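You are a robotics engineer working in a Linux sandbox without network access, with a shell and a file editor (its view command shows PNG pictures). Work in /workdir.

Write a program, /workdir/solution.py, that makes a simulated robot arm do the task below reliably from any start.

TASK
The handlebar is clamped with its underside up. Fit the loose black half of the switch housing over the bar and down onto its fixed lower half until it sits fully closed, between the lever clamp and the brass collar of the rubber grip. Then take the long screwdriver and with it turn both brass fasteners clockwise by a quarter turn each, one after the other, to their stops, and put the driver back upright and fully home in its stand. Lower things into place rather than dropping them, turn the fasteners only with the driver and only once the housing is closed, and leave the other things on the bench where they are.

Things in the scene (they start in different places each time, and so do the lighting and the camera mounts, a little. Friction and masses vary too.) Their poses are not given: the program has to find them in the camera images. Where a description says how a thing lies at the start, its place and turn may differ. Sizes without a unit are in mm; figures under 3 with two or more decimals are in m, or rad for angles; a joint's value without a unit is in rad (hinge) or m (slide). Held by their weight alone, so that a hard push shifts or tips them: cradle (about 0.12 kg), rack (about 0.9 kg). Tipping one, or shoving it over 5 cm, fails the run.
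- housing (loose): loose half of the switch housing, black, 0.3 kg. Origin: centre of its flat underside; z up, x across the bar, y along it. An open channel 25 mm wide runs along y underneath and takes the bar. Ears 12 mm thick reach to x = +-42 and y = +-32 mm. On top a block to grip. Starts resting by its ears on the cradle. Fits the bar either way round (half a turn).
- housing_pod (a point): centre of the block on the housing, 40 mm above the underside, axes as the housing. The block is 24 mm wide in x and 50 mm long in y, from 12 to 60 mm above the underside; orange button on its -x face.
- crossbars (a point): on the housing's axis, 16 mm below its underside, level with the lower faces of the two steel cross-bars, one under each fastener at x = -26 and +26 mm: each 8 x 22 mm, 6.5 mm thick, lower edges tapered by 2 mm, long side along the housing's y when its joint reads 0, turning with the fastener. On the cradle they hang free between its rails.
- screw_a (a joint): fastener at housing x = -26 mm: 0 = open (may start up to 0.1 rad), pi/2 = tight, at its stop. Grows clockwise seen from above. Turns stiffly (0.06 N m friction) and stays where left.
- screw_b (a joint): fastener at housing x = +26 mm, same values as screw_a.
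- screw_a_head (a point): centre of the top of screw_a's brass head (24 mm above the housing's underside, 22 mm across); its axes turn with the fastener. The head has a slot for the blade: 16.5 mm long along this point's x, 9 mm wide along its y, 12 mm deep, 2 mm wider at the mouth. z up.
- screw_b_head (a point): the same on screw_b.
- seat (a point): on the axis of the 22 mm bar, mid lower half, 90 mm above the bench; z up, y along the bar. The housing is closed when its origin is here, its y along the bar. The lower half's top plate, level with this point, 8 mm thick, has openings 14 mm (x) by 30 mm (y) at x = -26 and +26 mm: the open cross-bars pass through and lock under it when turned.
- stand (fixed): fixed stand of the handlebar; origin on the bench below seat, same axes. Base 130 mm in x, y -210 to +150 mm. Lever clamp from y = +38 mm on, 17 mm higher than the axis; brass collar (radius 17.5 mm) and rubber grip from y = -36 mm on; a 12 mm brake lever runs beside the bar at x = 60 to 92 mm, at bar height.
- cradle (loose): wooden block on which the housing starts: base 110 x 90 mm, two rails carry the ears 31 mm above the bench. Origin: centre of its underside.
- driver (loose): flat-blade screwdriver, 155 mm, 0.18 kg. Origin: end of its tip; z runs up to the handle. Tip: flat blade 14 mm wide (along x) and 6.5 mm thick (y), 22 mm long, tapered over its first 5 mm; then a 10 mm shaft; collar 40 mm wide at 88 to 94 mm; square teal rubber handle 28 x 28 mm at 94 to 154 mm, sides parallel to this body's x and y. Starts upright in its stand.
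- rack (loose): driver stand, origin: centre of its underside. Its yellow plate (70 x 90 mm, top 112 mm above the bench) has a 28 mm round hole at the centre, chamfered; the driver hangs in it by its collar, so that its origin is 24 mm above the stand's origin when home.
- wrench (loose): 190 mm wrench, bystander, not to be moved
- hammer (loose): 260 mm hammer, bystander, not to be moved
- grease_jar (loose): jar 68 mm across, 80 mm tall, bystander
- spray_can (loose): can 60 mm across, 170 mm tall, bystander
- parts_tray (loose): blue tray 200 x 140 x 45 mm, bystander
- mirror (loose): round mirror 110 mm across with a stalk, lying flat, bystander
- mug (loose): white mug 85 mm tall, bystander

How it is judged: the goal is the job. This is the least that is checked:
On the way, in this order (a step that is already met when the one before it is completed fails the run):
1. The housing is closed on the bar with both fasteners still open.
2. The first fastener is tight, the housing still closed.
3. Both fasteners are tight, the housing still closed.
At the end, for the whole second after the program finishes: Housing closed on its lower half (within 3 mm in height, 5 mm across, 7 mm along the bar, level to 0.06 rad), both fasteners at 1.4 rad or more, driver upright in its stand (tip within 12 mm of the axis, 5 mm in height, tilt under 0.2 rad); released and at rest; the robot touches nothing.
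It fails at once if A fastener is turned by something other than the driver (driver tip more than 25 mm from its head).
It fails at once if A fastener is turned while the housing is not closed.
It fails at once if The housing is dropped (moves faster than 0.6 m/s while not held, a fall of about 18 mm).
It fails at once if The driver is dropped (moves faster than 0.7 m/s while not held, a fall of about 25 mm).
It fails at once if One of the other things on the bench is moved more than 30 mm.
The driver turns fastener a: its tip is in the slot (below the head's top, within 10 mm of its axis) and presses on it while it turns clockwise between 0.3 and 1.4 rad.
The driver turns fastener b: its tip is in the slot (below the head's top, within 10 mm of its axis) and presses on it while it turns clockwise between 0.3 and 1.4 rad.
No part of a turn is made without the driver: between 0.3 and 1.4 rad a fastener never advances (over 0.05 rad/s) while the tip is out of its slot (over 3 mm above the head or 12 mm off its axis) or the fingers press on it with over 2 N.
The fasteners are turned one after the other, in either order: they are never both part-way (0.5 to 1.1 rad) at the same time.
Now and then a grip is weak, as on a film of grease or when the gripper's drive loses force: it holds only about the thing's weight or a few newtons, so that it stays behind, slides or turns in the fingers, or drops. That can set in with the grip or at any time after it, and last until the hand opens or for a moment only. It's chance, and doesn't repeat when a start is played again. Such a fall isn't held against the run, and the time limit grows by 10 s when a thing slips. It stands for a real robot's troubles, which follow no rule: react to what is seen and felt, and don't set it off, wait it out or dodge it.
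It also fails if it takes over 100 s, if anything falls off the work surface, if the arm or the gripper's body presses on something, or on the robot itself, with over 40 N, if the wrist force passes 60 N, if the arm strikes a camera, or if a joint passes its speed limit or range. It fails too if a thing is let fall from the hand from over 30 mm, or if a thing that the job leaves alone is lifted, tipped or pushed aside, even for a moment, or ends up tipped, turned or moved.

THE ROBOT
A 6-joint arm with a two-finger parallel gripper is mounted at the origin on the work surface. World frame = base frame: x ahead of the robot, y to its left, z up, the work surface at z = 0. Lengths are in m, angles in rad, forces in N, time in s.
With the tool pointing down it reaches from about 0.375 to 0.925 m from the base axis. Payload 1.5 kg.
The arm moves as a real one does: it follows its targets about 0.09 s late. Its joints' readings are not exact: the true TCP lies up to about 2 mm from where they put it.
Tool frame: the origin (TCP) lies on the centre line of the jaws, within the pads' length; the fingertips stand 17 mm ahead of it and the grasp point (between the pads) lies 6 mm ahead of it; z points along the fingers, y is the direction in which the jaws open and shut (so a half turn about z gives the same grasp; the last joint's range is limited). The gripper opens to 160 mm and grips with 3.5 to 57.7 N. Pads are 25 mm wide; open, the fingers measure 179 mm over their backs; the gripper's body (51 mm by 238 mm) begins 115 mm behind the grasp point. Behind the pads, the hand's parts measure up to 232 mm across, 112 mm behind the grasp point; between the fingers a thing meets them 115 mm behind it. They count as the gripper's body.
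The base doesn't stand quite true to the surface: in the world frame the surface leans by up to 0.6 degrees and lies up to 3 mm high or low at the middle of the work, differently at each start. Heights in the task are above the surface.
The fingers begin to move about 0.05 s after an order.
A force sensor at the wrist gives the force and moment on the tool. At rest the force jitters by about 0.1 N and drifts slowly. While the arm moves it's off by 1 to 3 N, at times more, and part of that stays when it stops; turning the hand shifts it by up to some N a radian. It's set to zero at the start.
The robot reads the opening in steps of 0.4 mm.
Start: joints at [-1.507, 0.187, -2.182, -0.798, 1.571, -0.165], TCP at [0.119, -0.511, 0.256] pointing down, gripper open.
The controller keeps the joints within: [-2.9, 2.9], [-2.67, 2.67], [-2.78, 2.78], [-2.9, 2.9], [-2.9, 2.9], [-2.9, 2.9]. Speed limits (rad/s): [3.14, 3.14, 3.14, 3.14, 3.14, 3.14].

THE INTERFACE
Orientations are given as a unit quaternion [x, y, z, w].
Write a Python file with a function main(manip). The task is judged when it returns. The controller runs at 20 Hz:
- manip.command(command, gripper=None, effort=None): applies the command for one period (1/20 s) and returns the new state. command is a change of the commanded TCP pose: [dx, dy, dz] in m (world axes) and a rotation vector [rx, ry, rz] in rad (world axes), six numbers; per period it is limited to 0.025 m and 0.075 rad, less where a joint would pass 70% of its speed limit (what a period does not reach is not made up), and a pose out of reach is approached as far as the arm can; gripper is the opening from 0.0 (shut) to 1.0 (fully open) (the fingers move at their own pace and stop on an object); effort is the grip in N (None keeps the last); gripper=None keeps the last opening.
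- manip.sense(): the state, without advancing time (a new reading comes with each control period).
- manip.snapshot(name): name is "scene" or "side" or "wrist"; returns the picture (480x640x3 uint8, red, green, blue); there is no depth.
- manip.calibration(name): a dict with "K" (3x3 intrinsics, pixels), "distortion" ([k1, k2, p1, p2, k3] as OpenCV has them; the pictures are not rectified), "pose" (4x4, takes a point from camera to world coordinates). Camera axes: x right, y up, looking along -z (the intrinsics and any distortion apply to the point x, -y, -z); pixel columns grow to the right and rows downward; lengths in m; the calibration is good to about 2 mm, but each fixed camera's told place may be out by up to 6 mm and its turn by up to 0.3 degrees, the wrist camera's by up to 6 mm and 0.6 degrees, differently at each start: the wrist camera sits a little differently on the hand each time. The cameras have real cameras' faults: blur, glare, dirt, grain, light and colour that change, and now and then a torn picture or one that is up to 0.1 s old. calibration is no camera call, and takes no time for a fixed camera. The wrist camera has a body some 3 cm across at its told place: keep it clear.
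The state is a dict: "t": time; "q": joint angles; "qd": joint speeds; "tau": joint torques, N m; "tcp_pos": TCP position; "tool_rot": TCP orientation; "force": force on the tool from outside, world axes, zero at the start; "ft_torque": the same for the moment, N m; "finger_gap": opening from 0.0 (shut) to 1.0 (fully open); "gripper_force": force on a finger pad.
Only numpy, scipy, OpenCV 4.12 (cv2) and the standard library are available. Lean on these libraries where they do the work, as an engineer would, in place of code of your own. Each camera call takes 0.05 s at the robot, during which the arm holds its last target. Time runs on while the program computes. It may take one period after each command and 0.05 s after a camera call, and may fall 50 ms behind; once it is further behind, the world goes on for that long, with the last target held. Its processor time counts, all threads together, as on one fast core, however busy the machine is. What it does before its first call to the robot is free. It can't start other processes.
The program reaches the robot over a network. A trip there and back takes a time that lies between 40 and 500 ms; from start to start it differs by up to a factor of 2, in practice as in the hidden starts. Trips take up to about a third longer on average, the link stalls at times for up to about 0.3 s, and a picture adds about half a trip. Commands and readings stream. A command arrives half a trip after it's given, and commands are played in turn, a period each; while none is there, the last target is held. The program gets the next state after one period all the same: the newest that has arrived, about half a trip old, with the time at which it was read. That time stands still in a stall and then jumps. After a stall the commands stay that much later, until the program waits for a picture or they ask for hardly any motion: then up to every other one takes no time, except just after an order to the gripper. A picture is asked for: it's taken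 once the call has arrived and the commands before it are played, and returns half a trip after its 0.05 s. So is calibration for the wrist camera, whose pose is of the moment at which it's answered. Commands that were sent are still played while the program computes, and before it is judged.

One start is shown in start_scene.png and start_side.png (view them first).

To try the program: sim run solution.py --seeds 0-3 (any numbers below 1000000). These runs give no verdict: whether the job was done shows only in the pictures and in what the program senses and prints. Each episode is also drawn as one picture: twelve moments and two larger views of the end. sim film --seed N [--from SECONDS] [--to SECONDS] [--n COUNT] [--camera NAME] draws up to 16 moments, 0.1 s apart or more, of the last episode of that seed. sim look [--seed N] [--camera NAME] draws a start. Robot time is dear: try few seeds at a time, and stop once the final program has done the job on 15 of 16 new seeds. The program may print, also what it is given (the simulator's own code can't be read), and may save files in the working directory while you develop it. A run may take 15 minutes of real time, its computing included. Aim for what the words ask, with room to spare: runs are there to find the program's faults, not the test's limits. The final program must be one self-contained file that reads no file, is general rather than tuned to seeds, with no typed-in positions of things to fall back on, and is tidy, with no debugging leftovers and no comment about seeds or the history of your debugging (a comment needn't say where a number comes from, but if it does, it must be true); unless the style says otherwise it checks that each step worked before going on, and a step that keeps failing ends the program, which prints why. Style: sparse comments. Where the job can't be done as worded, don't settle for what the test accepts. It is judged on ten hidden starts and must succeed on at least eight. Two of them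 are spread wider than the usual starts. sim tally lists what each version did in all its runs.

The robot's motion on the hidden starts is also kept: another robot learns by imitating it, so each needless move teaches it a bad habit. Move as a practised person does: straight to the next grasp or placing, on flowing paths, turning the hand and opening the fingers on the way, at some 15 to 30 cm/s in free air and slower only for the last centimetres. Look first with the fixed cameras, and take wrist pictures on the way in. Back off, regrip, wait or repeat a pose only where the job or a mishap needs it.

View /workdir/start_scene.png

View /workdir/start_side.png

```bash
cd /workdir; ls -la; sim --help; sim run --help; sim look --help; sim film --help; nproc; python3 -V
```

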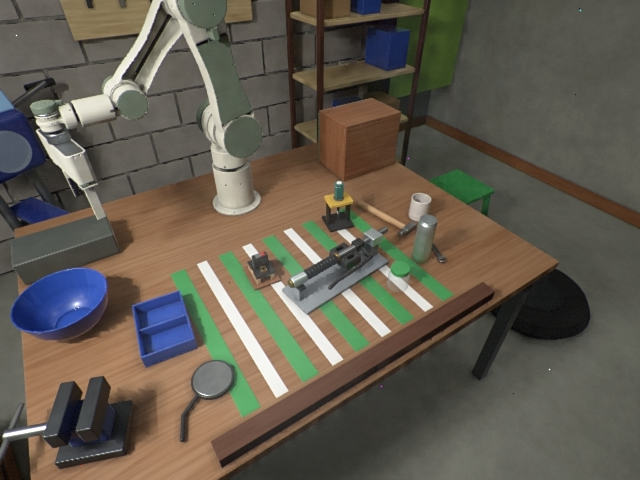

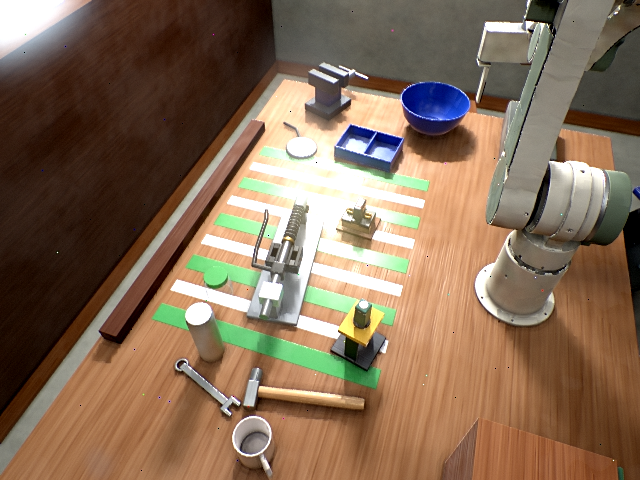

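```text
total 888
drwxr-xr-x  3 agent agent   4096 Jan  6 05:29 .
drwxr-xr-x 23 root  root    4096 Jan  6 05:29 ..
drwxr-xr-x  2 agent agent   4096 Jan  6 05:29 pics
-rw-r--r--  1 agent agent 424927 Jan  1  1970 start_scene.png
-rw-r--r--  1 agent agent 467579 Jan  1  1970 start_side.png
usage: sim [-h] {run,look,film,tally} ...

positional arguments:
  {run,look,film,tally}

options:
  -h, --help            show this help message and exit
usage: sim run [-h] [--seeds SEEDS] [--film] program

positional arguments:
  program

options:
  -h, --help     show this help message and exit
  --seeds SEEDS
  --film
usage: sim look [-h] [--seed SEED] [--camera CAMERA]

options:
  -h, --help       show this help message and exit
  --seed SEED
  --camera CAMERA
usage: sim film [-h] [--seed SEED] [--from START] [--to STOP] [--n N]
                [--camera CAMERA]

options:
  -h, --help       show this help message and exit
  --seed SEED
  --from START
  --to STOP
  --n N
  --camera CAMERA
4
Python 3.13.15
```

```bash
cd /workdir; for s in 0 1 2 3; do sim look --seed $s; done; sim look --seed 0 --camera wrist; ls -la pics; python3 -c "import cv2, scipy, numpy; print(cv2.__version__, scipy.__version__, numpy.__version__)"; pip list 2>/dev/null; sim tally
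```

```text
picture: /workdir/pics/look_1.png
picture: /workdir/pics/look_2.png
picture: /workdir/pics/look_3.png
picture: /workdir/pics/look_4.png
picture: /workdir/pics/look_5.png
total 2124
drwxr-xr-x 2 agent agent   4096 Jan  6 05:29 .
drwxr-xr-x 3 agent agent   4096 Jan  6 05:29 ..
-rw-r--r-- 1 agent agent 581444 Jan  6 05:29 look_1.png
-rw-r--r-- 1 agent agent 431332 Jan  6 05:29 look_2.png
-rw-r--r-- 1 agent agent 435005 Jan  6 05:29 look_3.png
-rw-r--r-- 1 agent agent 437000 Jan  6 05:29 look_4.png
-rw-r--r-- 1 agent agent 273763 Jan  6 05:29 look_5.png
4.12.0 1.16.1 2.3.5
no runs yet
```

View /workdir/pics/look_1.png

View /workdir/pics/look_2.png

View /workdir/pics/look_3.png

View /workdir/pics/look_4.png

View /workdir/pics/look_5.png

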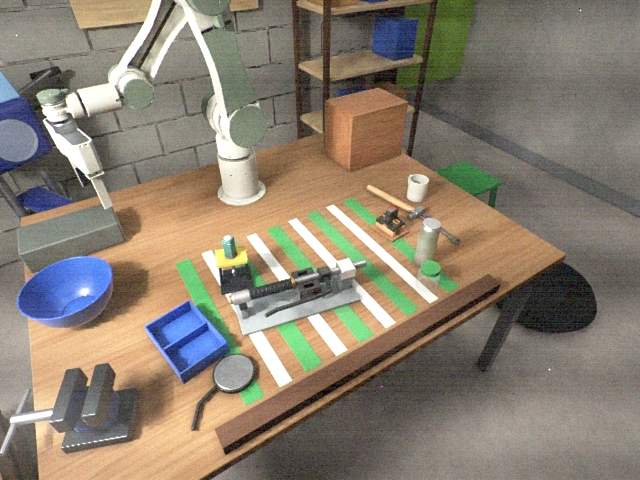

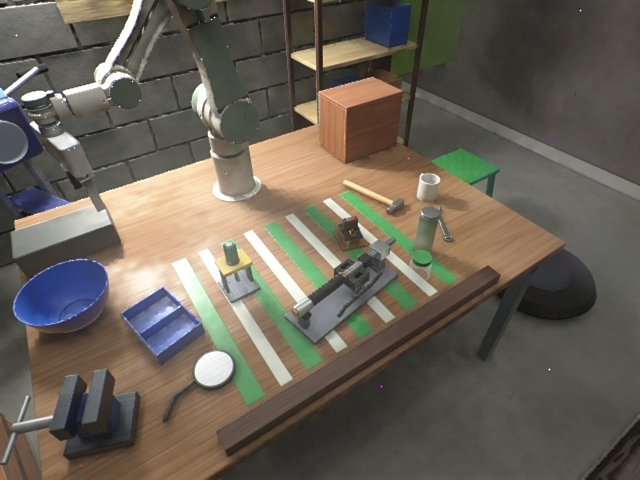

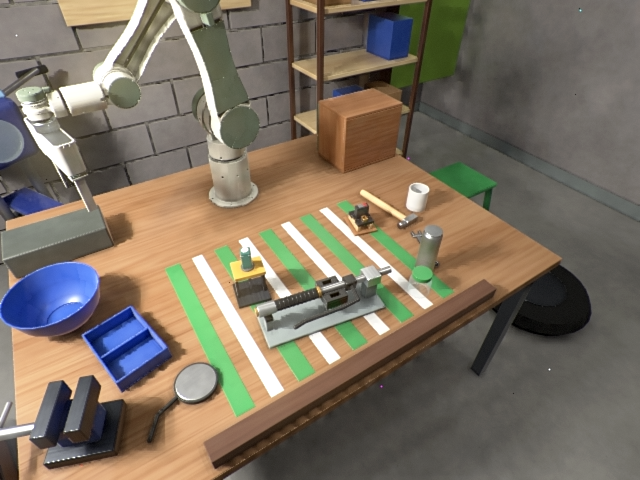

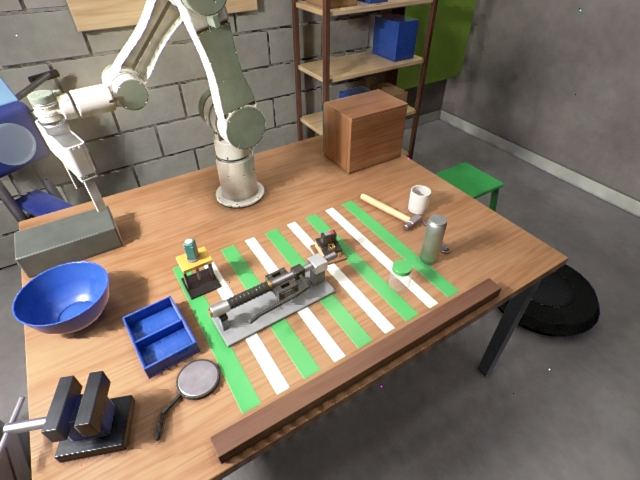

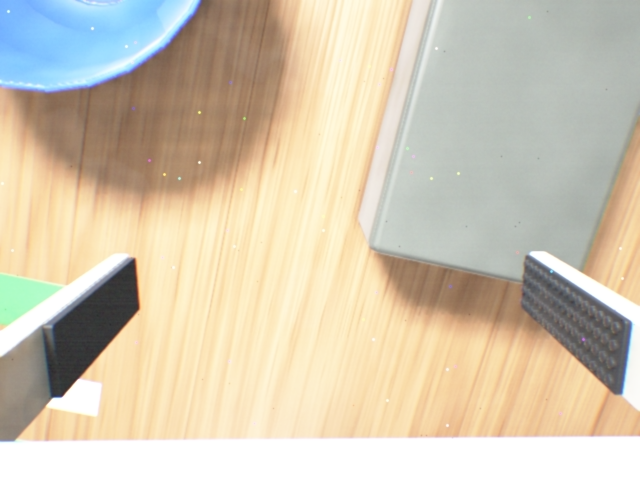

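```bash
cd /workdir; mkdir -p dev data; cat > dev/probe.py <<'E'
import numpy as np, cv2, pickle, time, os
def main(m):
    np.set_printoptions(precision=4, suppress=True, linewidth=150)
    s=m.sense(); print(s)
    out={}
    for n in ['scene','side','wrist']:
        c=m.calibration(n); print(n,c, m.sense()['t'])
        im=m.snapshot(n); print(m.sense()['t'])
        out[n]=(c,im)
    out['s']=m.sense()
    k=len([f for f in os.listdir('/workdir/data') if f.startswith('start')])
    pickle.dump(out,open('/workdir/data/start%d_%d.pkl'%(k,int(time.time()*1000)%100000),'wb'))
E
time sim run dev/probe.py --seeds 0; ls data pics
```

```text
seed 0: ran (1.91 s)
  peaks (forces smoothed over 0.04 s; joint_speed as a share of its limit): {'wrist_N': 0.43, 'joint_speed': 0.0}
  printed:
    {'t': 0.0, 'q': array([-1.5072,  0.1923, -2.1895, -0.7918,  1.5708, -0.1652]), 'qd': array([ 0.    , -0.001 ,  0.0008, -0.0016, -0.0012,  0.0001]), 'tau': array([ -0.1909, -31.4128,  19.6014,  -5.0921,  -0.0201,   0.0016]), 'tcp_pos': array([ 0.1187, -0.5053,  0.2481]), 'tool_rot': array([ 0.7832, -0.6217, -0.0064, -0.0072]), 'force': array([0., 0., 0.]), 'ft_torque': array([-0.    , -0.0004,  0.0003]), 'gripper_force': 0.0, 'finger_gap': 1.0003750937734435}
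    scene {'K': array([[391.46,   0.  , 321.97],
           [  0.  , 391.02, 241.88],
           [  0.  ,   0.  ,   1.  ]]), 'distortion': array([-0.0517,  0.0628,  0.0005,  0.001 , -0.0213]), 'pose': array([[ 0.5356, -0.5548,  0.6367,  1.3341],
           [ 0.8444,  0.3429, -0.4116, -0.4591],
           [ 0.01  ,  0.7581,  0.6521,  0.9153],
           [ 0.    ,  0.    ,  0.    ,  1.    ]])} 0.0
    0.1333
    side {'K': array([[457.9667,   0.    , 319.5   ],
           [  0.    , 457.9667, 239.5   ],
           [  0.    ,   0.    ,   1.    ]]), 'distortion': array([0., 0., 0., 0., 0.]), 'pose': array([[-0.9449,  0.2522, -0.2087,  0.2763],
           [-0.3274, -0.7355,  0.5931,  0.7834],
           [-0.0039,  0.6288,  0.7776,  1.0145],
           [ 0.    ,  0.    ,  0.    ,  1.    ]])} 0.1333
    0.2667
    wrist {'K': array([[494.19,   0.  , 316.42],
           [  0.  , 494.19, 217.2 ],
           [  0.  ,   0.  ,   1.  ]]), 'distortion': array([0., 0., 0., 0., 0.]), 'pose': array([[-0.9742,  0.2204,  0.048 ,  0.1374],
           [-0.2255, -0.9479, -0.225 , -0.5715],
           [-0.0041, -0.23  ,  0.9732,  0.4283],
           [ 0.    ,  0.    ,  0.    ,  1.    ]])} 0.4
    0.5667
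1 run
data:
start0_23567.pkl

pics:
look_1.png
look_2.png
look_3.png
look_4.png
look_5.png

real	0m6.446s
user	0m0.058s
sys	0m0.003s
```

```bash
cd /workdir; cat > dev/grab.py <<'E'
import numpy as np, pickle, time
def main(m):
    out={'s':m.sense()}
    for n in ['scene','side','wrist']:
        im=m.snapshot(n); out[n]=(m.calibration(n),im)
    out['s2']=m.sense()
    key=int(abs(out['scene'][0]['pose'][0,3]*1e6))
    print(key, out['s2']['t'])
    pickle.dump(out,open('/workdir/data/st_%d.pkl'%key,'wb'))
E
rm data/*; time sim run dev/grab.py --seeds 0-23 > dev/grab.log; grep -A3 seed dev/grab.log | grep -v peaks | grep -v printed | paste - - | head -30
cat > dev/ren.py <<'E'
import re,os
t=open('/workdir/dev/grab.log').read()
for s,k in re.findall(r'seed (\d+):.*?printed:\s+(\d+)',t,re.S):
    os.rename(f'/workdir/data/st_{k}.pkl',f'/workdir/data/start_{s}.pkl')
E
python3 dev/ren.py; ls data
```

```text
seed 0: ran (1.92 s)	    1334081 0.575
seed 1: ran (2.11 s)	    1325634 0.7417
seed 2: ran (1.97 s)	    1304840 0.6333
seed 3: ran (2.03 s)	    1314388 0.6833
seed 4: ran (1.97 s)	    1352266 0.625
seed 5: ran (2.21 s)	    1346261 0.85
seed 6: ran (2.09 s)	    1342527 0.7333
seed 7: ran (1.91 s)	    1304901 0.5667
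seed 8: ran (1.93 s)	    1336481 0.5833
seed 9: ran (1.85 s)	    1311298 0.5167
seed 10: ran (2.07 s)	    1350755 0.7083
seed 11: ran (1.93 s)	    1312219 0.575
seed 12: ran (2.05 s)	    1340261 0.7
seed 13: ran (2.0 s)	    1311559 0.65
seed 14: ran (1.92 s)	    1303983 0.5833
seed 15: ran (1.91 s)	    1313955 0.5667
seed 16: ran (1.92 s)	    1321684 0.575
seed 17: ran (2.03 s)	    1314992 0.6833
seed 18: ran (1.84 s)	    1334563 0.5083
seed 19: ran (2.1 s)	    1338436 0.75
seed 20: ran (1.98 s)	    1305746 0.6333
seed 21: ran (1.87 s)	    1349390 0.5333
seed 22: ran (1.89 s)	    1346968 0.5583
seed 23: ran (1.84 s)	    1333258 0.5083
start_0.pkl
start_1.pkl
start_10.pkl
start_11.pkl
start_12.pkl
start_13.pkl
start_14.pkl
start_15.pkl
start_16.pkl
start_17.pkl
start_18.pkl
start_19.pkl
start_2.pkl
start_20.pkl
start_21.pkl
start_22.pkl
start_23.pkl
start_3.pkl
start_4.pkl
start_5.pkl
start_6.pkl
start_7.pkl
start_8.pkl
start_9.pkl

real	0m50.607s
user	0m0.047s
sys	0m0.018s
```

```bash
cd /workdir; cat > dev/common.py <<'E'
import numpy as np, cv2, pickle
from scipy.spatial.transform import Rotation as Rot
np.set_printoptions(precision=4, suppress=True, linewidth=170)
F=np.diag([1,-1,-1,1.])
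def proj(c,P):
    T=np.linalg.inv(c['pose']@F)
    p,_=cv2.projectPoints(np.asarray(P,float).reshape(-1,3),cv2.Rodrigues(T[:3,:3])[0],T[:3,3],c['K'],c['distortion'])
    return p.reshape(-1,2)
def back(c,uv,z):
    n=cv2.undistortPoints(np.array(uv,float).reshape(-1,1,2),c['K'],c['distortion']).reshape(-1,2)
    T=c['pose']@F
    d=np.c_[n,np.ones(len(n))]@T[:3,:3].T
    return T[:3,3]+d*((z-T[2,3])/d[:,2])[:,None]
def load(s): return pickle.load(open(f'/workdir/data/start_{s}.pkl','rb'))
def save(n,im): cv2.imwrite(f'/workdir/pics/{n}.png',im[...,::-1])
E
cat > dev/m1.py <<'E'
from common import *
for name,box in [('scene',(160,170,480,380)),('side',(150,170,470,420))]:
  for g in range(2):
    ims=[]
    for s in range(12*g,12*g+12):
        d=load(s); im=d[name][1][box[1]:box[3],box[0]:box[2]]
        im=cv2.resize(im,None,fx=1.5,fy=1.5,interpolation=cv2.INTER_CUBIC)
        cv2.putText(im,str(s),(5,20),0,0.7,(255,0,0),2); ims.append(im)
    save(f'{name}{g}',np.vstack([np.hstack(ims[i:i+4]) for i in (0,4,8)]))
for s in range(24):
    d=load(s); T=np.eye(4); T[:3,:3]=Rot.from_quat(d['s2']['tool_rot']).as_matrix(); T[:3,3]=d['s2']['tcp_pos']
    X=np.linalg.inv(T)@d['wrist'][0]['pose']@F
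    print(s,X[:3,3],Rot.from_matrix(X[:3,:3]).as_euler('zyx',degrees=True),d['wrist'][0]['K'][[0,1,0,1],[0,1,2,2]],d['s']['tcp_pos'],d['s2']['tcp_pos']-d['s']['tcp_pos'])
E
cd dev; python3 m1.py
```

View /workdir/pics/scene0.png

View /workdir/pics/side0.png

```text
0 [ 0.0654 -0.0037 -0.1817] [ 90.0784 -12.1858   0.066 ] [494.19 494.19 316.42 217.2 ] [ 0.1187 -0.5053  0.2481] [ 0.      0.0001 -0.0002]
1 [ 0.0654 -0.0037 -0.1817] [ 90.0768 -12.1881   0.0651] [494.19 494.19 316.42 217.2 ] [ 0.1186 -0.5053  0.2481] [-0.      0.0001 -0.0001]
2 [ 0.0654 -0.0037 -0.1817] [ 90.0761 -12.1883   0.0652] [494.19 494.19 316.42 217.2 ] [ 0.119  -0.5093  0.2515] [-0. -0.  0.]
3 [ 0.0654 -0.0037 -0.1817] [ 90.0772 -12.1865   0.0656] [494.19 494.19 316.42 217.2 ] [ 0.119  -0.5093  0.2515] [-0. -0.  0.]
4 [ 0.0654 -0.0037 -0.1817] [ 90.0774 -12.1885   0.0664] [494.19 494.19 316.42 217.2 ] [ 0.1187 -0.5053  0.2481] [-0.      0.0001 -0.0001]
5 [ 0.0654 -0.0037 -0.1817] [ 90.0771 -12.1882   0.0655] [494.19 494.19 316.42 217.2 ] [ 0.1188 -0.5057  0.2507] [-0.  0.  0.]
6 [ 0.0654 -0.0037 -0.1817] [ 90.0774 -12.1865   0.0665] [494.19 494.19 316.42 217.2 ] [ 0.1186 -0.5053  0.2481] [ 0.      0.0001 -0.0001]
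7 [ 0.0654 -0.0037 -0.1817] [ 90.0766 -12.1885   0.0654] [494.19 494.19 316.42 217.2 ] [ 0.119  -0.5098  0.2543] [ 0. -0.  0.]
8 [ 0.0654 -0.0037 -0.1817] [ 90.0765 -12.1882   0.0662] [494.19 494.19 316.42 217.2 ] [ 0.1189 -0.5093  0.2514] [ 0.     -0.0001  0.    ]
9 [ 0.0654 -0.0037 -0.1817] [ 90.0757 -12.1898   0.0648] [494.19 494.19 316.42 217.2 ] [ 0.1189 -0.5093  0.2515] [-0. -0.  0.]
10 [ 0.0654 -0.0037 -0.1817] [ 90.076  -12.1892   0.0658] [494.19 494.19 316.42 217.2 ] [ 0.1187 -0.5057  0.2507] [-0.      0.      0.0001]
11 [ 0.0654 -0.0037 -0.1817] [ 90.0762 -12.1894   0.0661] [494.19 494.19 316.42 217.2 ] [ 0.1187 -0.5053  0.2481] [-0.      0.0001 -0.0001]
12 [ 0.0654 -0.0037 -0.1817] [ 90.0775 -12.1866   0.0654] [494.19 494.19 316.42 217.2 ] [ 0.1187 -0.5053  0.2481] [-0.      0.0001 -0.0001]
13 [ 0.0654 -0.0037 -0.1817] [ 90.0753 -12.1878   0.0657] [494.19 494.19 316.42 217.2 ] [ 0.1187 -0.5053  0.2481] [-0.      0.0001 -0.0001]
14 [ 0.0654 -0.0037 -0.1817] [ 90.0773 -12.1872   0.0651] [494.19 494.19 316.42 217.2 ] [ 0.119  -0.5093  0.2514] [ 0. -0.  0.]
15 [ 0.0654 -0.0037 -0.1817] [ 90.0771 -12.1892   0.0659] [494.19 494.19 316.42 217.2 ] [ 0.1187 -0.5053  0.2481] [ 0.      0.0001 -0.0001]
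16 [ 0.0654 -0.0037 -0.1817] [ 90.077  -12.1884   0.0657] [494.19 494.19 316.42 217.2 ] [ 0.1189 -0.5093  0.2514] [-0. -0.  0.]
17 [ 0.0654 -0.0037 -0.1817] [ 90.0759 -12.1883   0.066 ] [494.19 494.19 316.42 217.2 ] [ 0.119  -0.5093  0.2515] [-0. -0.  0.]
18 [ 0.0654 -0.0037 -0.1817] [ 90.0775 -12.1897   0.0664] [494.19 494.19 316.42 217.2 ] [ 0.1188 -0.5057  0.2507] [0.     0.     0.0001]
19 [ 0.0654 -0.0037 -0.1817] [ 90.0759 -12.1873   0.0651] [494.19 494.19 316.42 217.2 ] [ 0.119  -0.5093  0.2515] [ 0. -0.  0.]
20 [ 0.0654 -0.0037 -0.1817] [ 90.076  -12.1879   0.0664] [494.19 494.19 316.42 217.2 ] [ 0.1187 -0.5054  0.2481] [ 0.      0.0001 -0.0001]
21 [ 0.0654 -0.0037 -0.1817] [ 90.0762 -12.1898   0.0648] [494.19 494.19 316.42 217.2 ] [ 0.1189 -0.5093  0.2514] [-0. -0.  0.]
22 [ 0.0654 -0.0037 -0.1817] [ 90.0767 -12.1875   0.0653] [494.19 494.19 316.42 217.2 ] [ 0.1189 -0.5093  0.2514] [ 0. -0.  0.]
23 [ 0.0654 -0.0037 -0.1817] [ 90.0774 -12.1891   0.0659] [494.19 494.19 316.42 217.2 ] [ 0.1187 -0.5058  0.2507] [0.     0.     0.0001]
```

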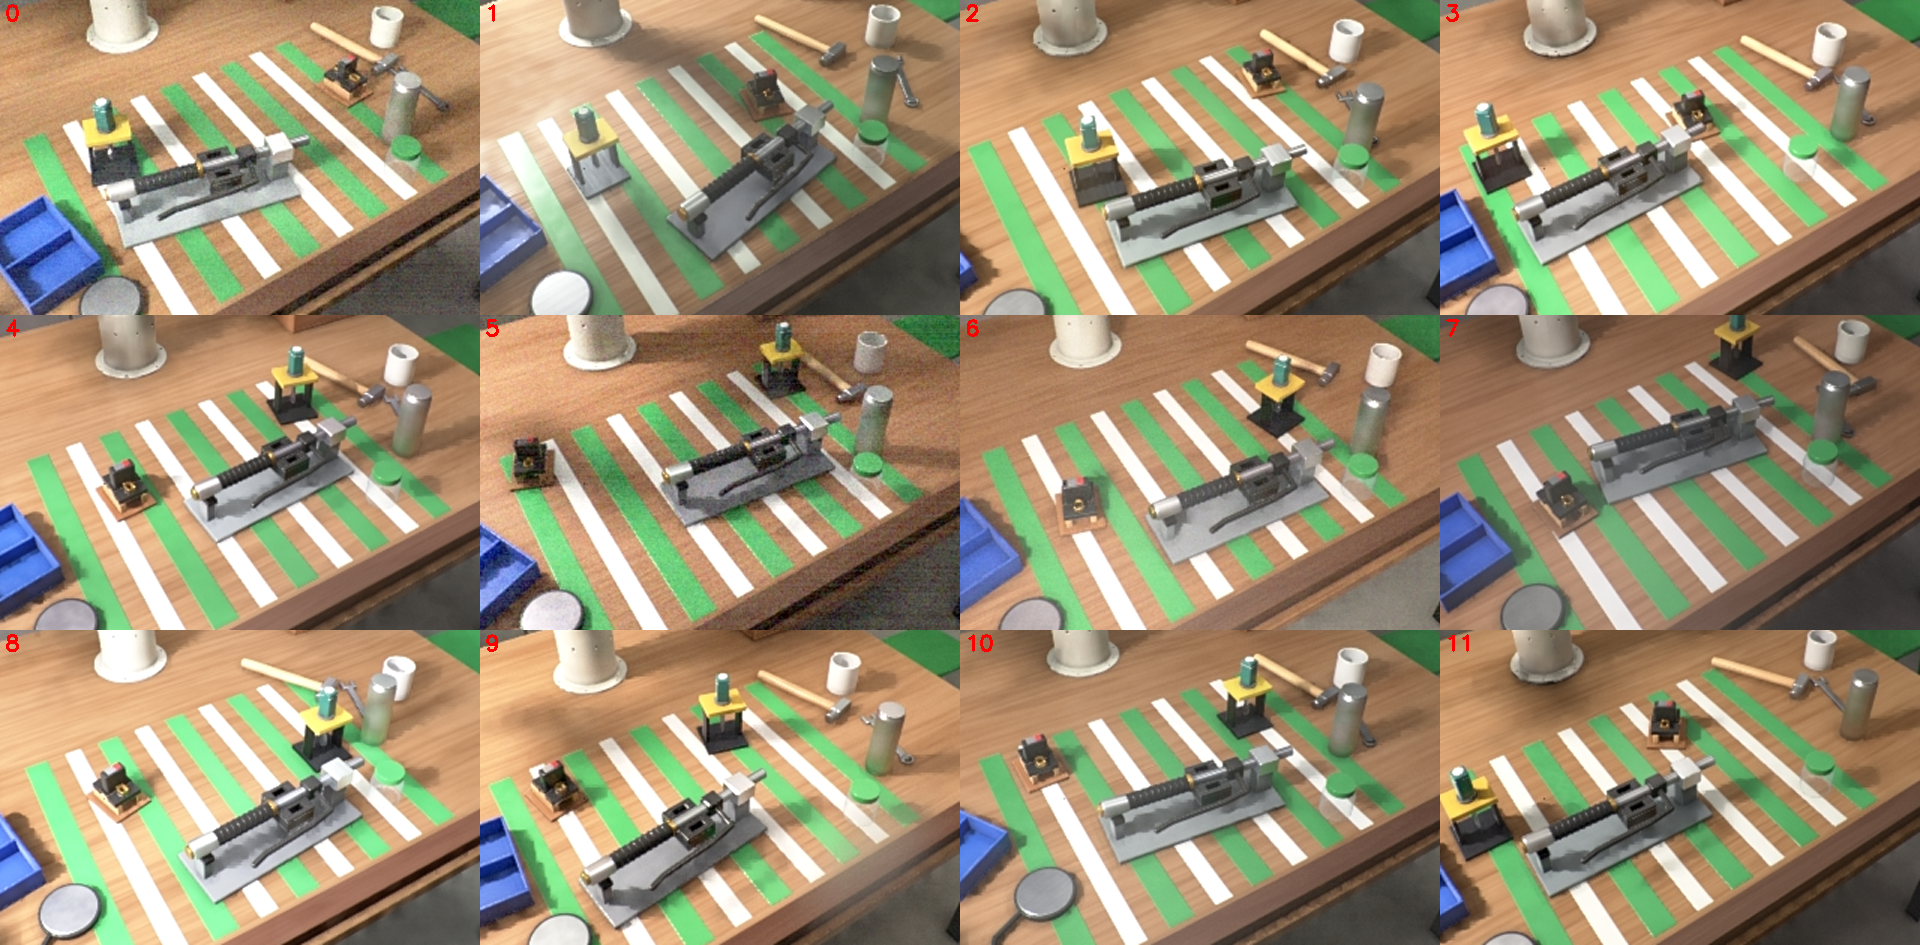

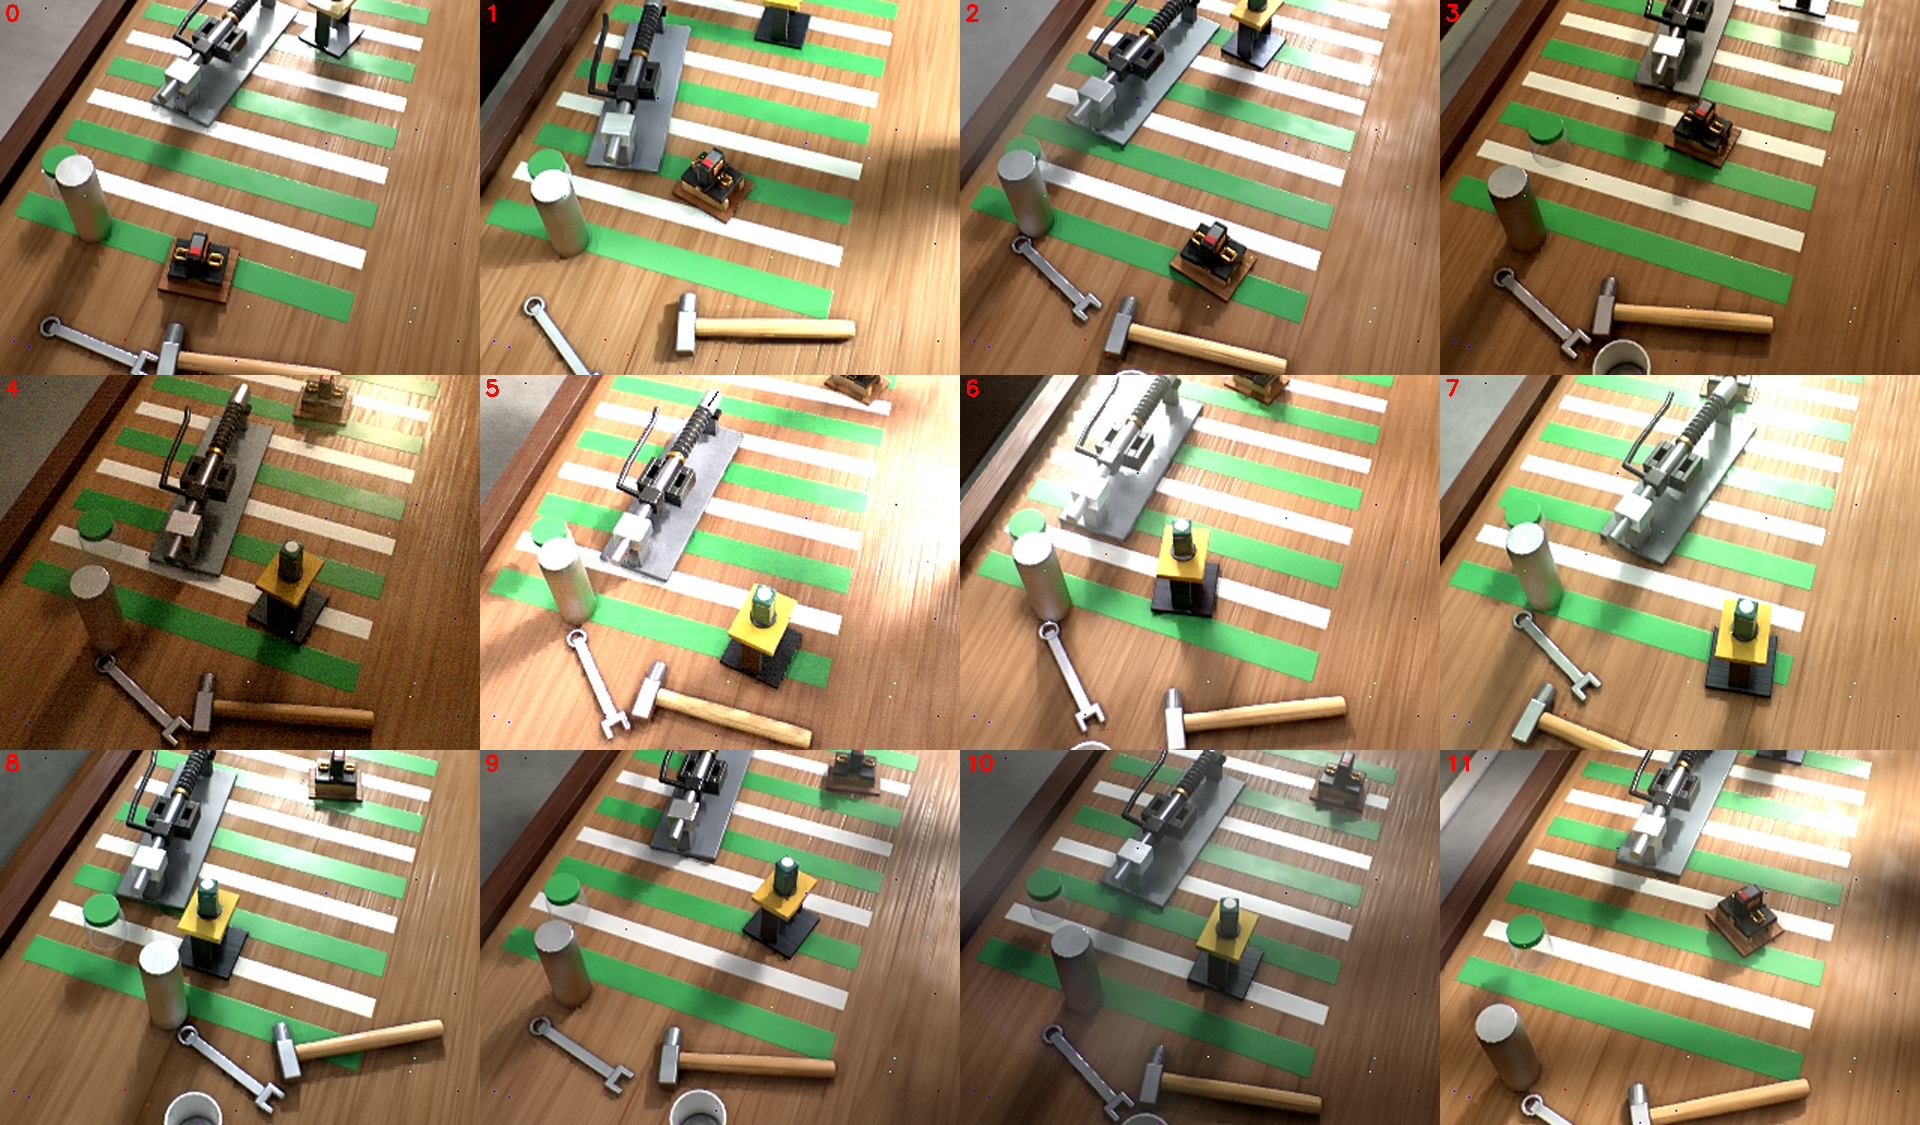

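```bash
cd /workdir/dev; cat > m2.py <<'E'
from common import *
d=load(9)
c=d['scene'][0]
def px(x,y): return (160+(x-480)/1.5,170+(y-630)/1.5)
print('pod',back(c,[px(554,772)],0.091))
print('drv',back(c,[px(722,677)],0.178))
print('seat',back(c,[px(692,815)],0.095))
print('end',back(c,[px(588,877)],0.09),back(c,[px(763,775)],0.09))
E
python3 m2.py
```

```text
pod [[ 0.4136 -0.2444  0.091 ]]
drv [[0.4215 0.156  0.178 ]]
seat [[ 0.6675 -0.071   0.095 ]]
end [[ 0.6885 -0.2895  0.09  ]] [[0.6489 0.1065 0.09  ]]
```

```bash
cd /workdir; cat > dev/explore.py <<'E'
import numpy as np, pickle
from scipy.spatial.transform import Rotation as Rot
def down(yaw,pitch=0): return Rot.from_euler('z',yaw)*Rot.from_euler('y',pitch)*Rot.from_euler('x',np.pi)
def main(m):
    s=m.sense(); st={'p':s['tcp_pos'].copy(),'R':Rot.from_quat(s['tool_rot']),'yaw':-1.342,'pitch':0}
    log=[];pics=[]
    def step(p,R,g=None):
        s=m.command(np.r_[p-st['p'],(R*st['R'].inv()).as_rotvec()],gripper=g); st['p']=p;st['R']=R
        log.append((p,R.as_quat(),g,s))
    def go(p,yaw,g=None,pitch=0,name=None):
        p=np.array(p,float);p0=st['p'];y0=st['yaw'];t0=st['pitch']
        n=int(max(np.linalg.norm(p-p0)/0.2,abs(yaw-y0)/0.7,abs(pitch-t0)/0.5,0.5)*20)
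        for i in range(1,n+1):
            u=i/n;u=u*u*(3-2*u)
            step(p0+(p-p0)*u,down(y0+(yaw-y0)*u,t0+(pitch-t0)*u),g)
        st['yaw']=yaw;st['pitch']=pitch
        if name:
            for i in range(7): step(p,down(yaw,pitch))
            im=m.snapshot('wrist'); s=m.sense(); pics.append((name,im,s))
            print(name,np.round(s['tcp_pos']-p,4),np.round(s['q'],2),np.round(s['force'],2),round(s['finger_gap'],3))
    H=np.array([0.4136,-0.2444,0]);S=np.array([0.6675,-0.071,0]);D=np.array([0.4215,0.156,0]);Z=np.array([0,0,1.])
    go([0.2,-0.48,0.28],-1.3,1.0,name='f0')
    go(H+0.22*Z,-1.7,0.6,name='h0')
    go(H+0.135*Z,-1.7,0.6,name='h1')
    go(H+0.135*Z,-0.2,0.4,name='h2')
    go(H+0.135*Z,1.4,0.3,name='h3')
    go(H+0.25*Z,0.8,1.0)
    go(S+0.32*Z,0.1,1.0,name='s0')
    go(S+0.17*Z,0.1,1.0,name='s1')
    go(S+0.17*Z,1.67,1.0,name='s2')
    go(S+0.32*Z,1.67,0.8,name='s3')
    go(S+0.17*Z,-1.47,0.8,name='s4')
    go(S+0.28*Z,-1.47,0.8,name='s5')
    go(D+0.30*Z,-0.5,0.5,name='d0')
    go(D+0.22*Z,-0.5,0.5,name='d1')
    go(D+0.22*Z,1.0,0.18,name='d2')
    go(D+[0.09,0.0,0.22],0.0,1.0,pitch=0.45,name='d3')
    go(D+[0.0,0.09,0.22],1.57,1.0,pitch=0.45,name='d4')
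    pickle.dump((pics,log),open('/workdir/data/explore.pkl','wb'))
E
sim run dev/explore.py --seeds 9; cd dev; cat > m3.py <<'E'
from common import *
pics,log=pickle.load(open('/workdir/data/explore.pkl','rb'))
ims=[]
for n,im,s in pics:
    im=im.copy(); cv2.putText(im,n,(5,20),0,0.7,(255,0,0),2); ims.append(im)
ims=ims[1:]+ims[:1]+ims[:2]
for k in range(3):
    a=ims[6*k:6*k+6]; save(f'ex{k}',np.vstack([np.hstack(a[:3]),np.hstack(a[3:])]))
E
python3 m3.py
```

View /workdir/pics/ex0.png

View /workdir/pics/ex1.png

View /workdir/pics/ex2.png

```text
seed 9: ran (35.52 s)
  peaks (forces smoothed over 0.04 s; joint_speed as a share of its limit): {'wrist_N': 4.46, 'joint_speed': 0.37}
  printed:
    f0 [-0.0003 -0.0016  0.0035] [-1.34  0.12 -2.16 -0.72  1.57 -0.04] [ 0.1  -0.17  0.05] 1.0
    h0 [ 0.0002 -0.002   0.0043] [-0.71  0.17 -2.35 -0.96  1.56  0.99] [-0.12 -0.1  -0.02] 0.6
    h1 [ 0.001  -0.0028  0.0054] [-0.71  0.44 -2.44 -1.32  1.56  0.99] [-0.06  0.06 -0.38] 0.6
    h2 [ 0.0002 -0.002   0.0041] [-0.72  0.45 -2.44 -1.33  1.57 -0.52] [-0.06  0.09 -0.06] 0.4
    h3 [-0.     -0.0021  0.004 ] [-0.72  0.44 -2.43 -1.3   1.58 -2.12] [-0.29  0.14 -0.1 ] 0.3
    s0 [-0.0002 -0.0017  0.0036] [-0.24  0.39 -1.65 -0.47  1.57 -0.34] [-0.14 -0.   -0.06] 1.0
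    s1 [ 0.0014 -0.0023  0.0059] [-0.24  0.61 -1.83 -0.88  1.57 -0.34] [-0.02  0.07 -0.26] 1.0
    s2 [ 0.0001 -0.002   0.004 ] [-0.24  0.61 -1.82 -0.85  1.58 -1.91] [-0.45  0.03 -0.1 ] 1.0
    s3 [-0.0005 -0.002   0.0026] [-0.24  0.39 -1.64 -0.45  1.58 -1.91] [-0.39 -0.15  0.03] 0.8
    s4 [ 0.0003 -0.002   0.0042] [-0.23  0.61 -1.82 -0.86  1.56  1.24] [-0.03 -0.25 -0.06] 0.8
    s5 [-0.0009 -0.0016  0.0022] [-0.23  0.44 -1.7  -0.57  1.56  1.24] [-0.07 -0.24 -0.16] 0.8
    d0 [ 0.0003 -0.002   0.0041] [ 0.16 -0.09 -2.29 -0.64  1.56  0.66] [-0.09 -0.02  0.02] 0.5
    d1 [ 0.0008 -0.0019  0.005 ] [ 0.16  0.11 -2.44 -0.99  1.56  0.66] [-0.12 -0.01 -0.15] 0.5
    d2 [ 0.0001 -0.002   0.004 ] [ 0.15  0.11 -2.44 -0.99  1.58 -0.85] [-0.3   0.24 -0.04] 0.181
    d3 [-0.0003 -0.0021  0.0037] [ 0.11  0.41 -1.74 -0.13  1.61  0.1 ] [-0.33  0.07 -0.08] 1.0
    d4 [ 0.0003 -0.0016  0.0046] [ 0.54  0.26 -2.11 -0.56  1.2  -0.98] [-0.47 -0.01 -0.03] 1.0
seed 9 drawn, picture: /workdir/pics/film_26_9.png
1 run
```

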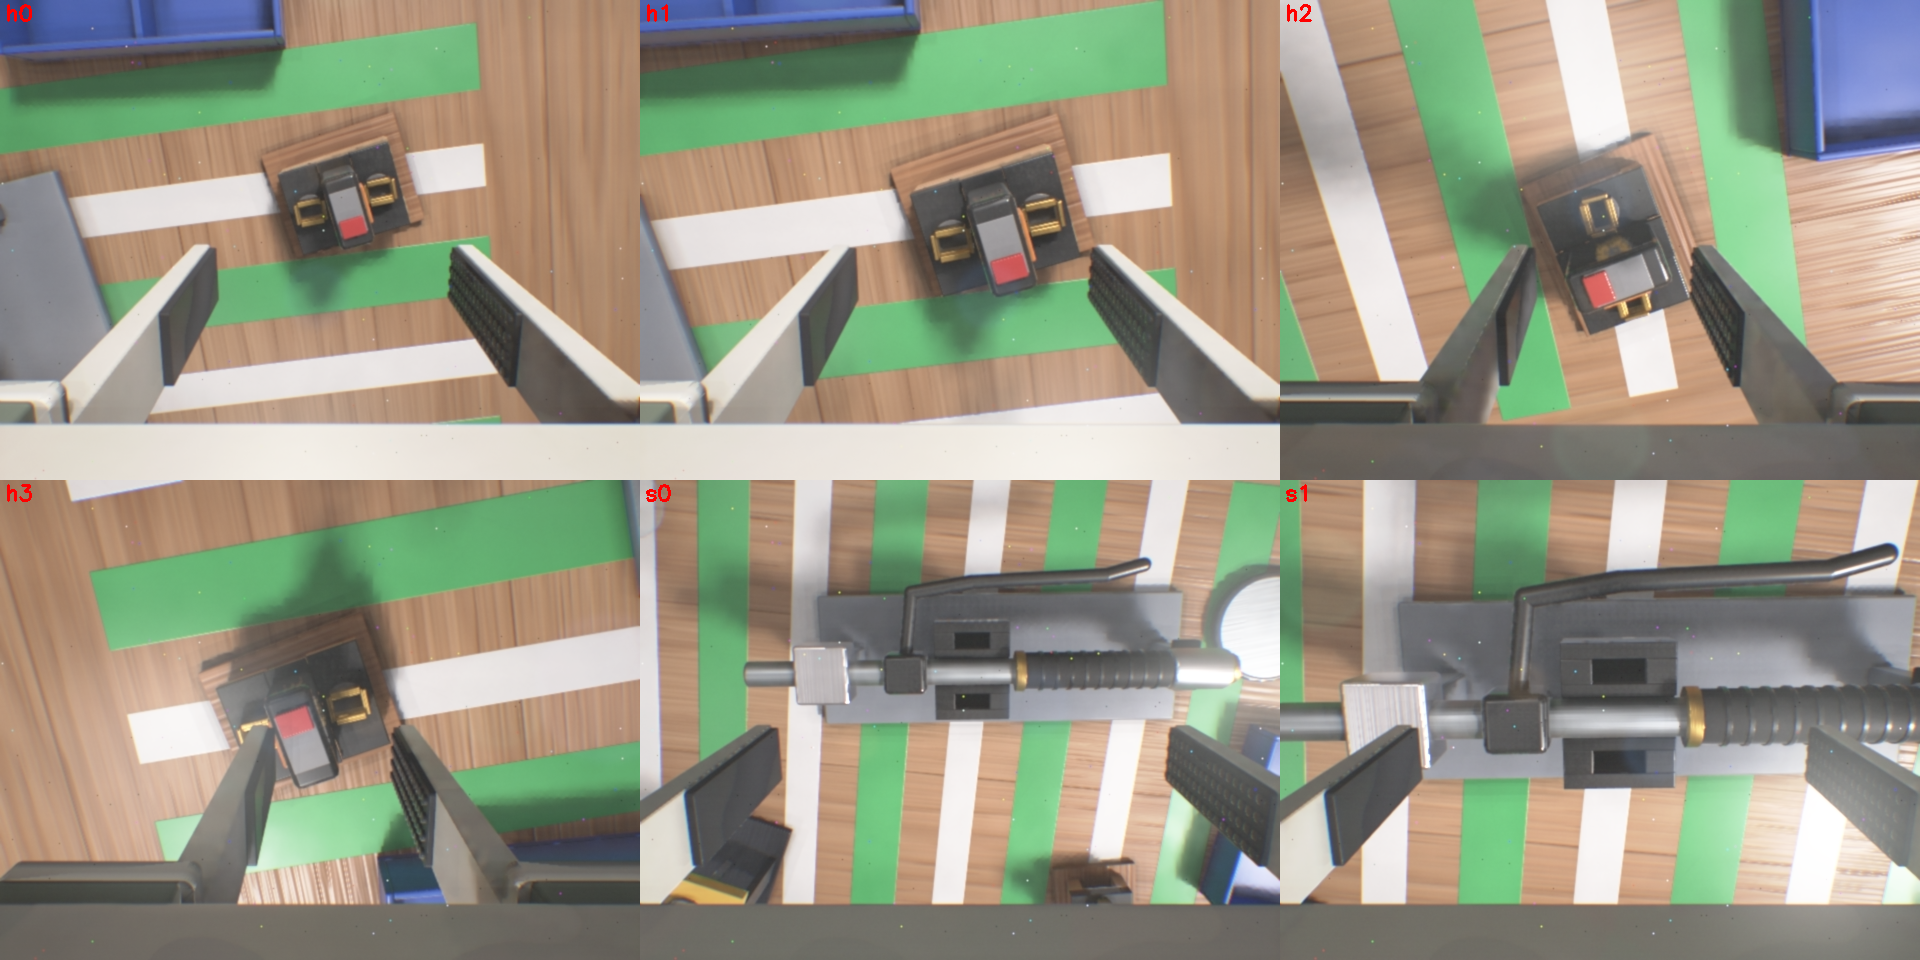

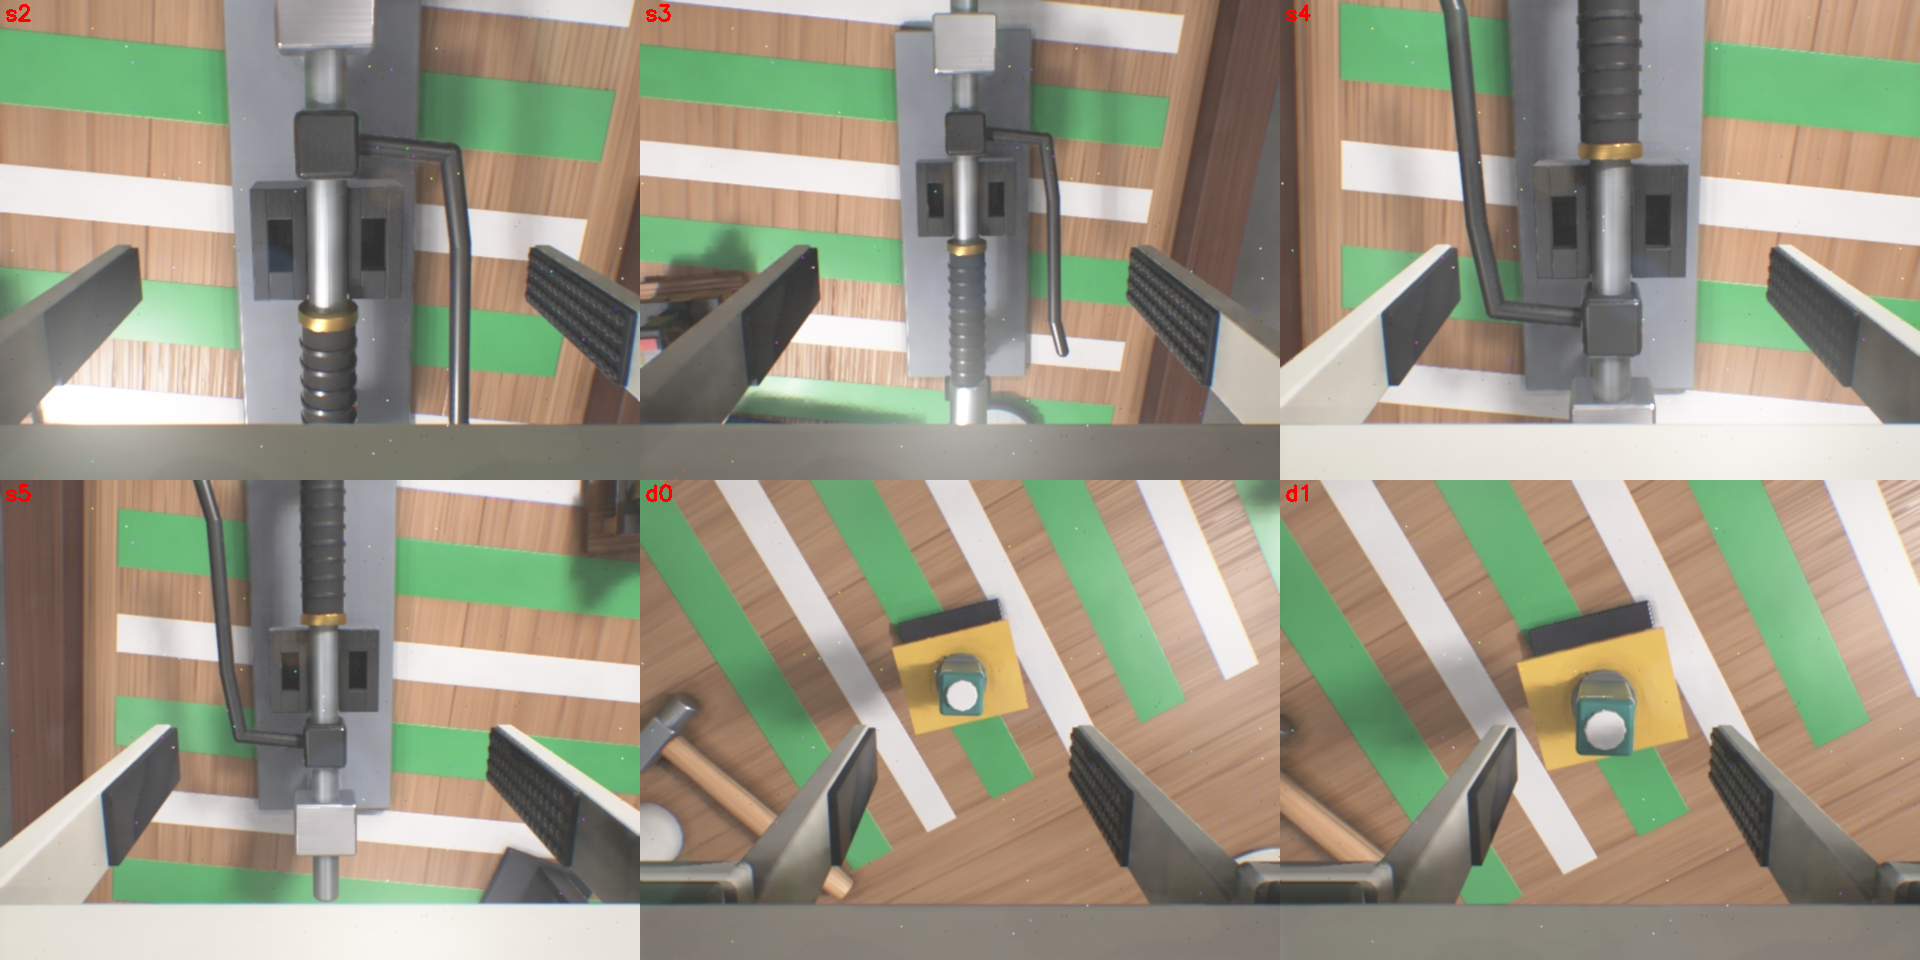

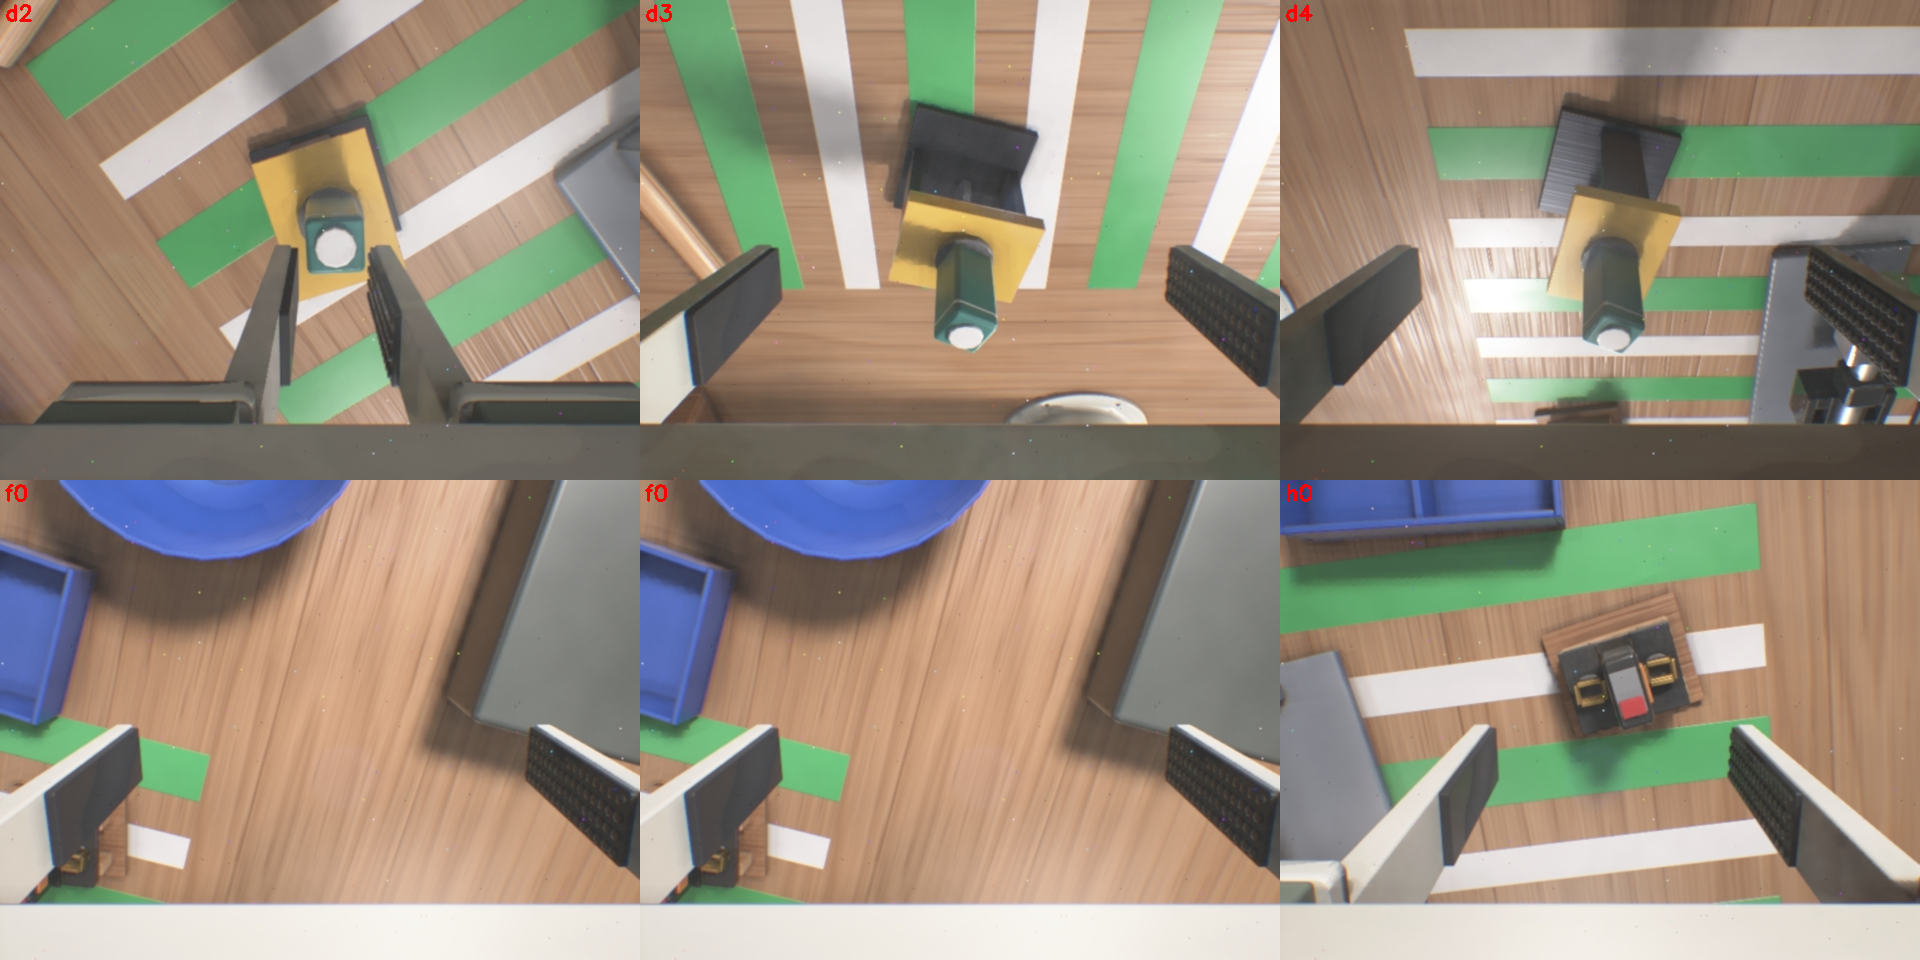

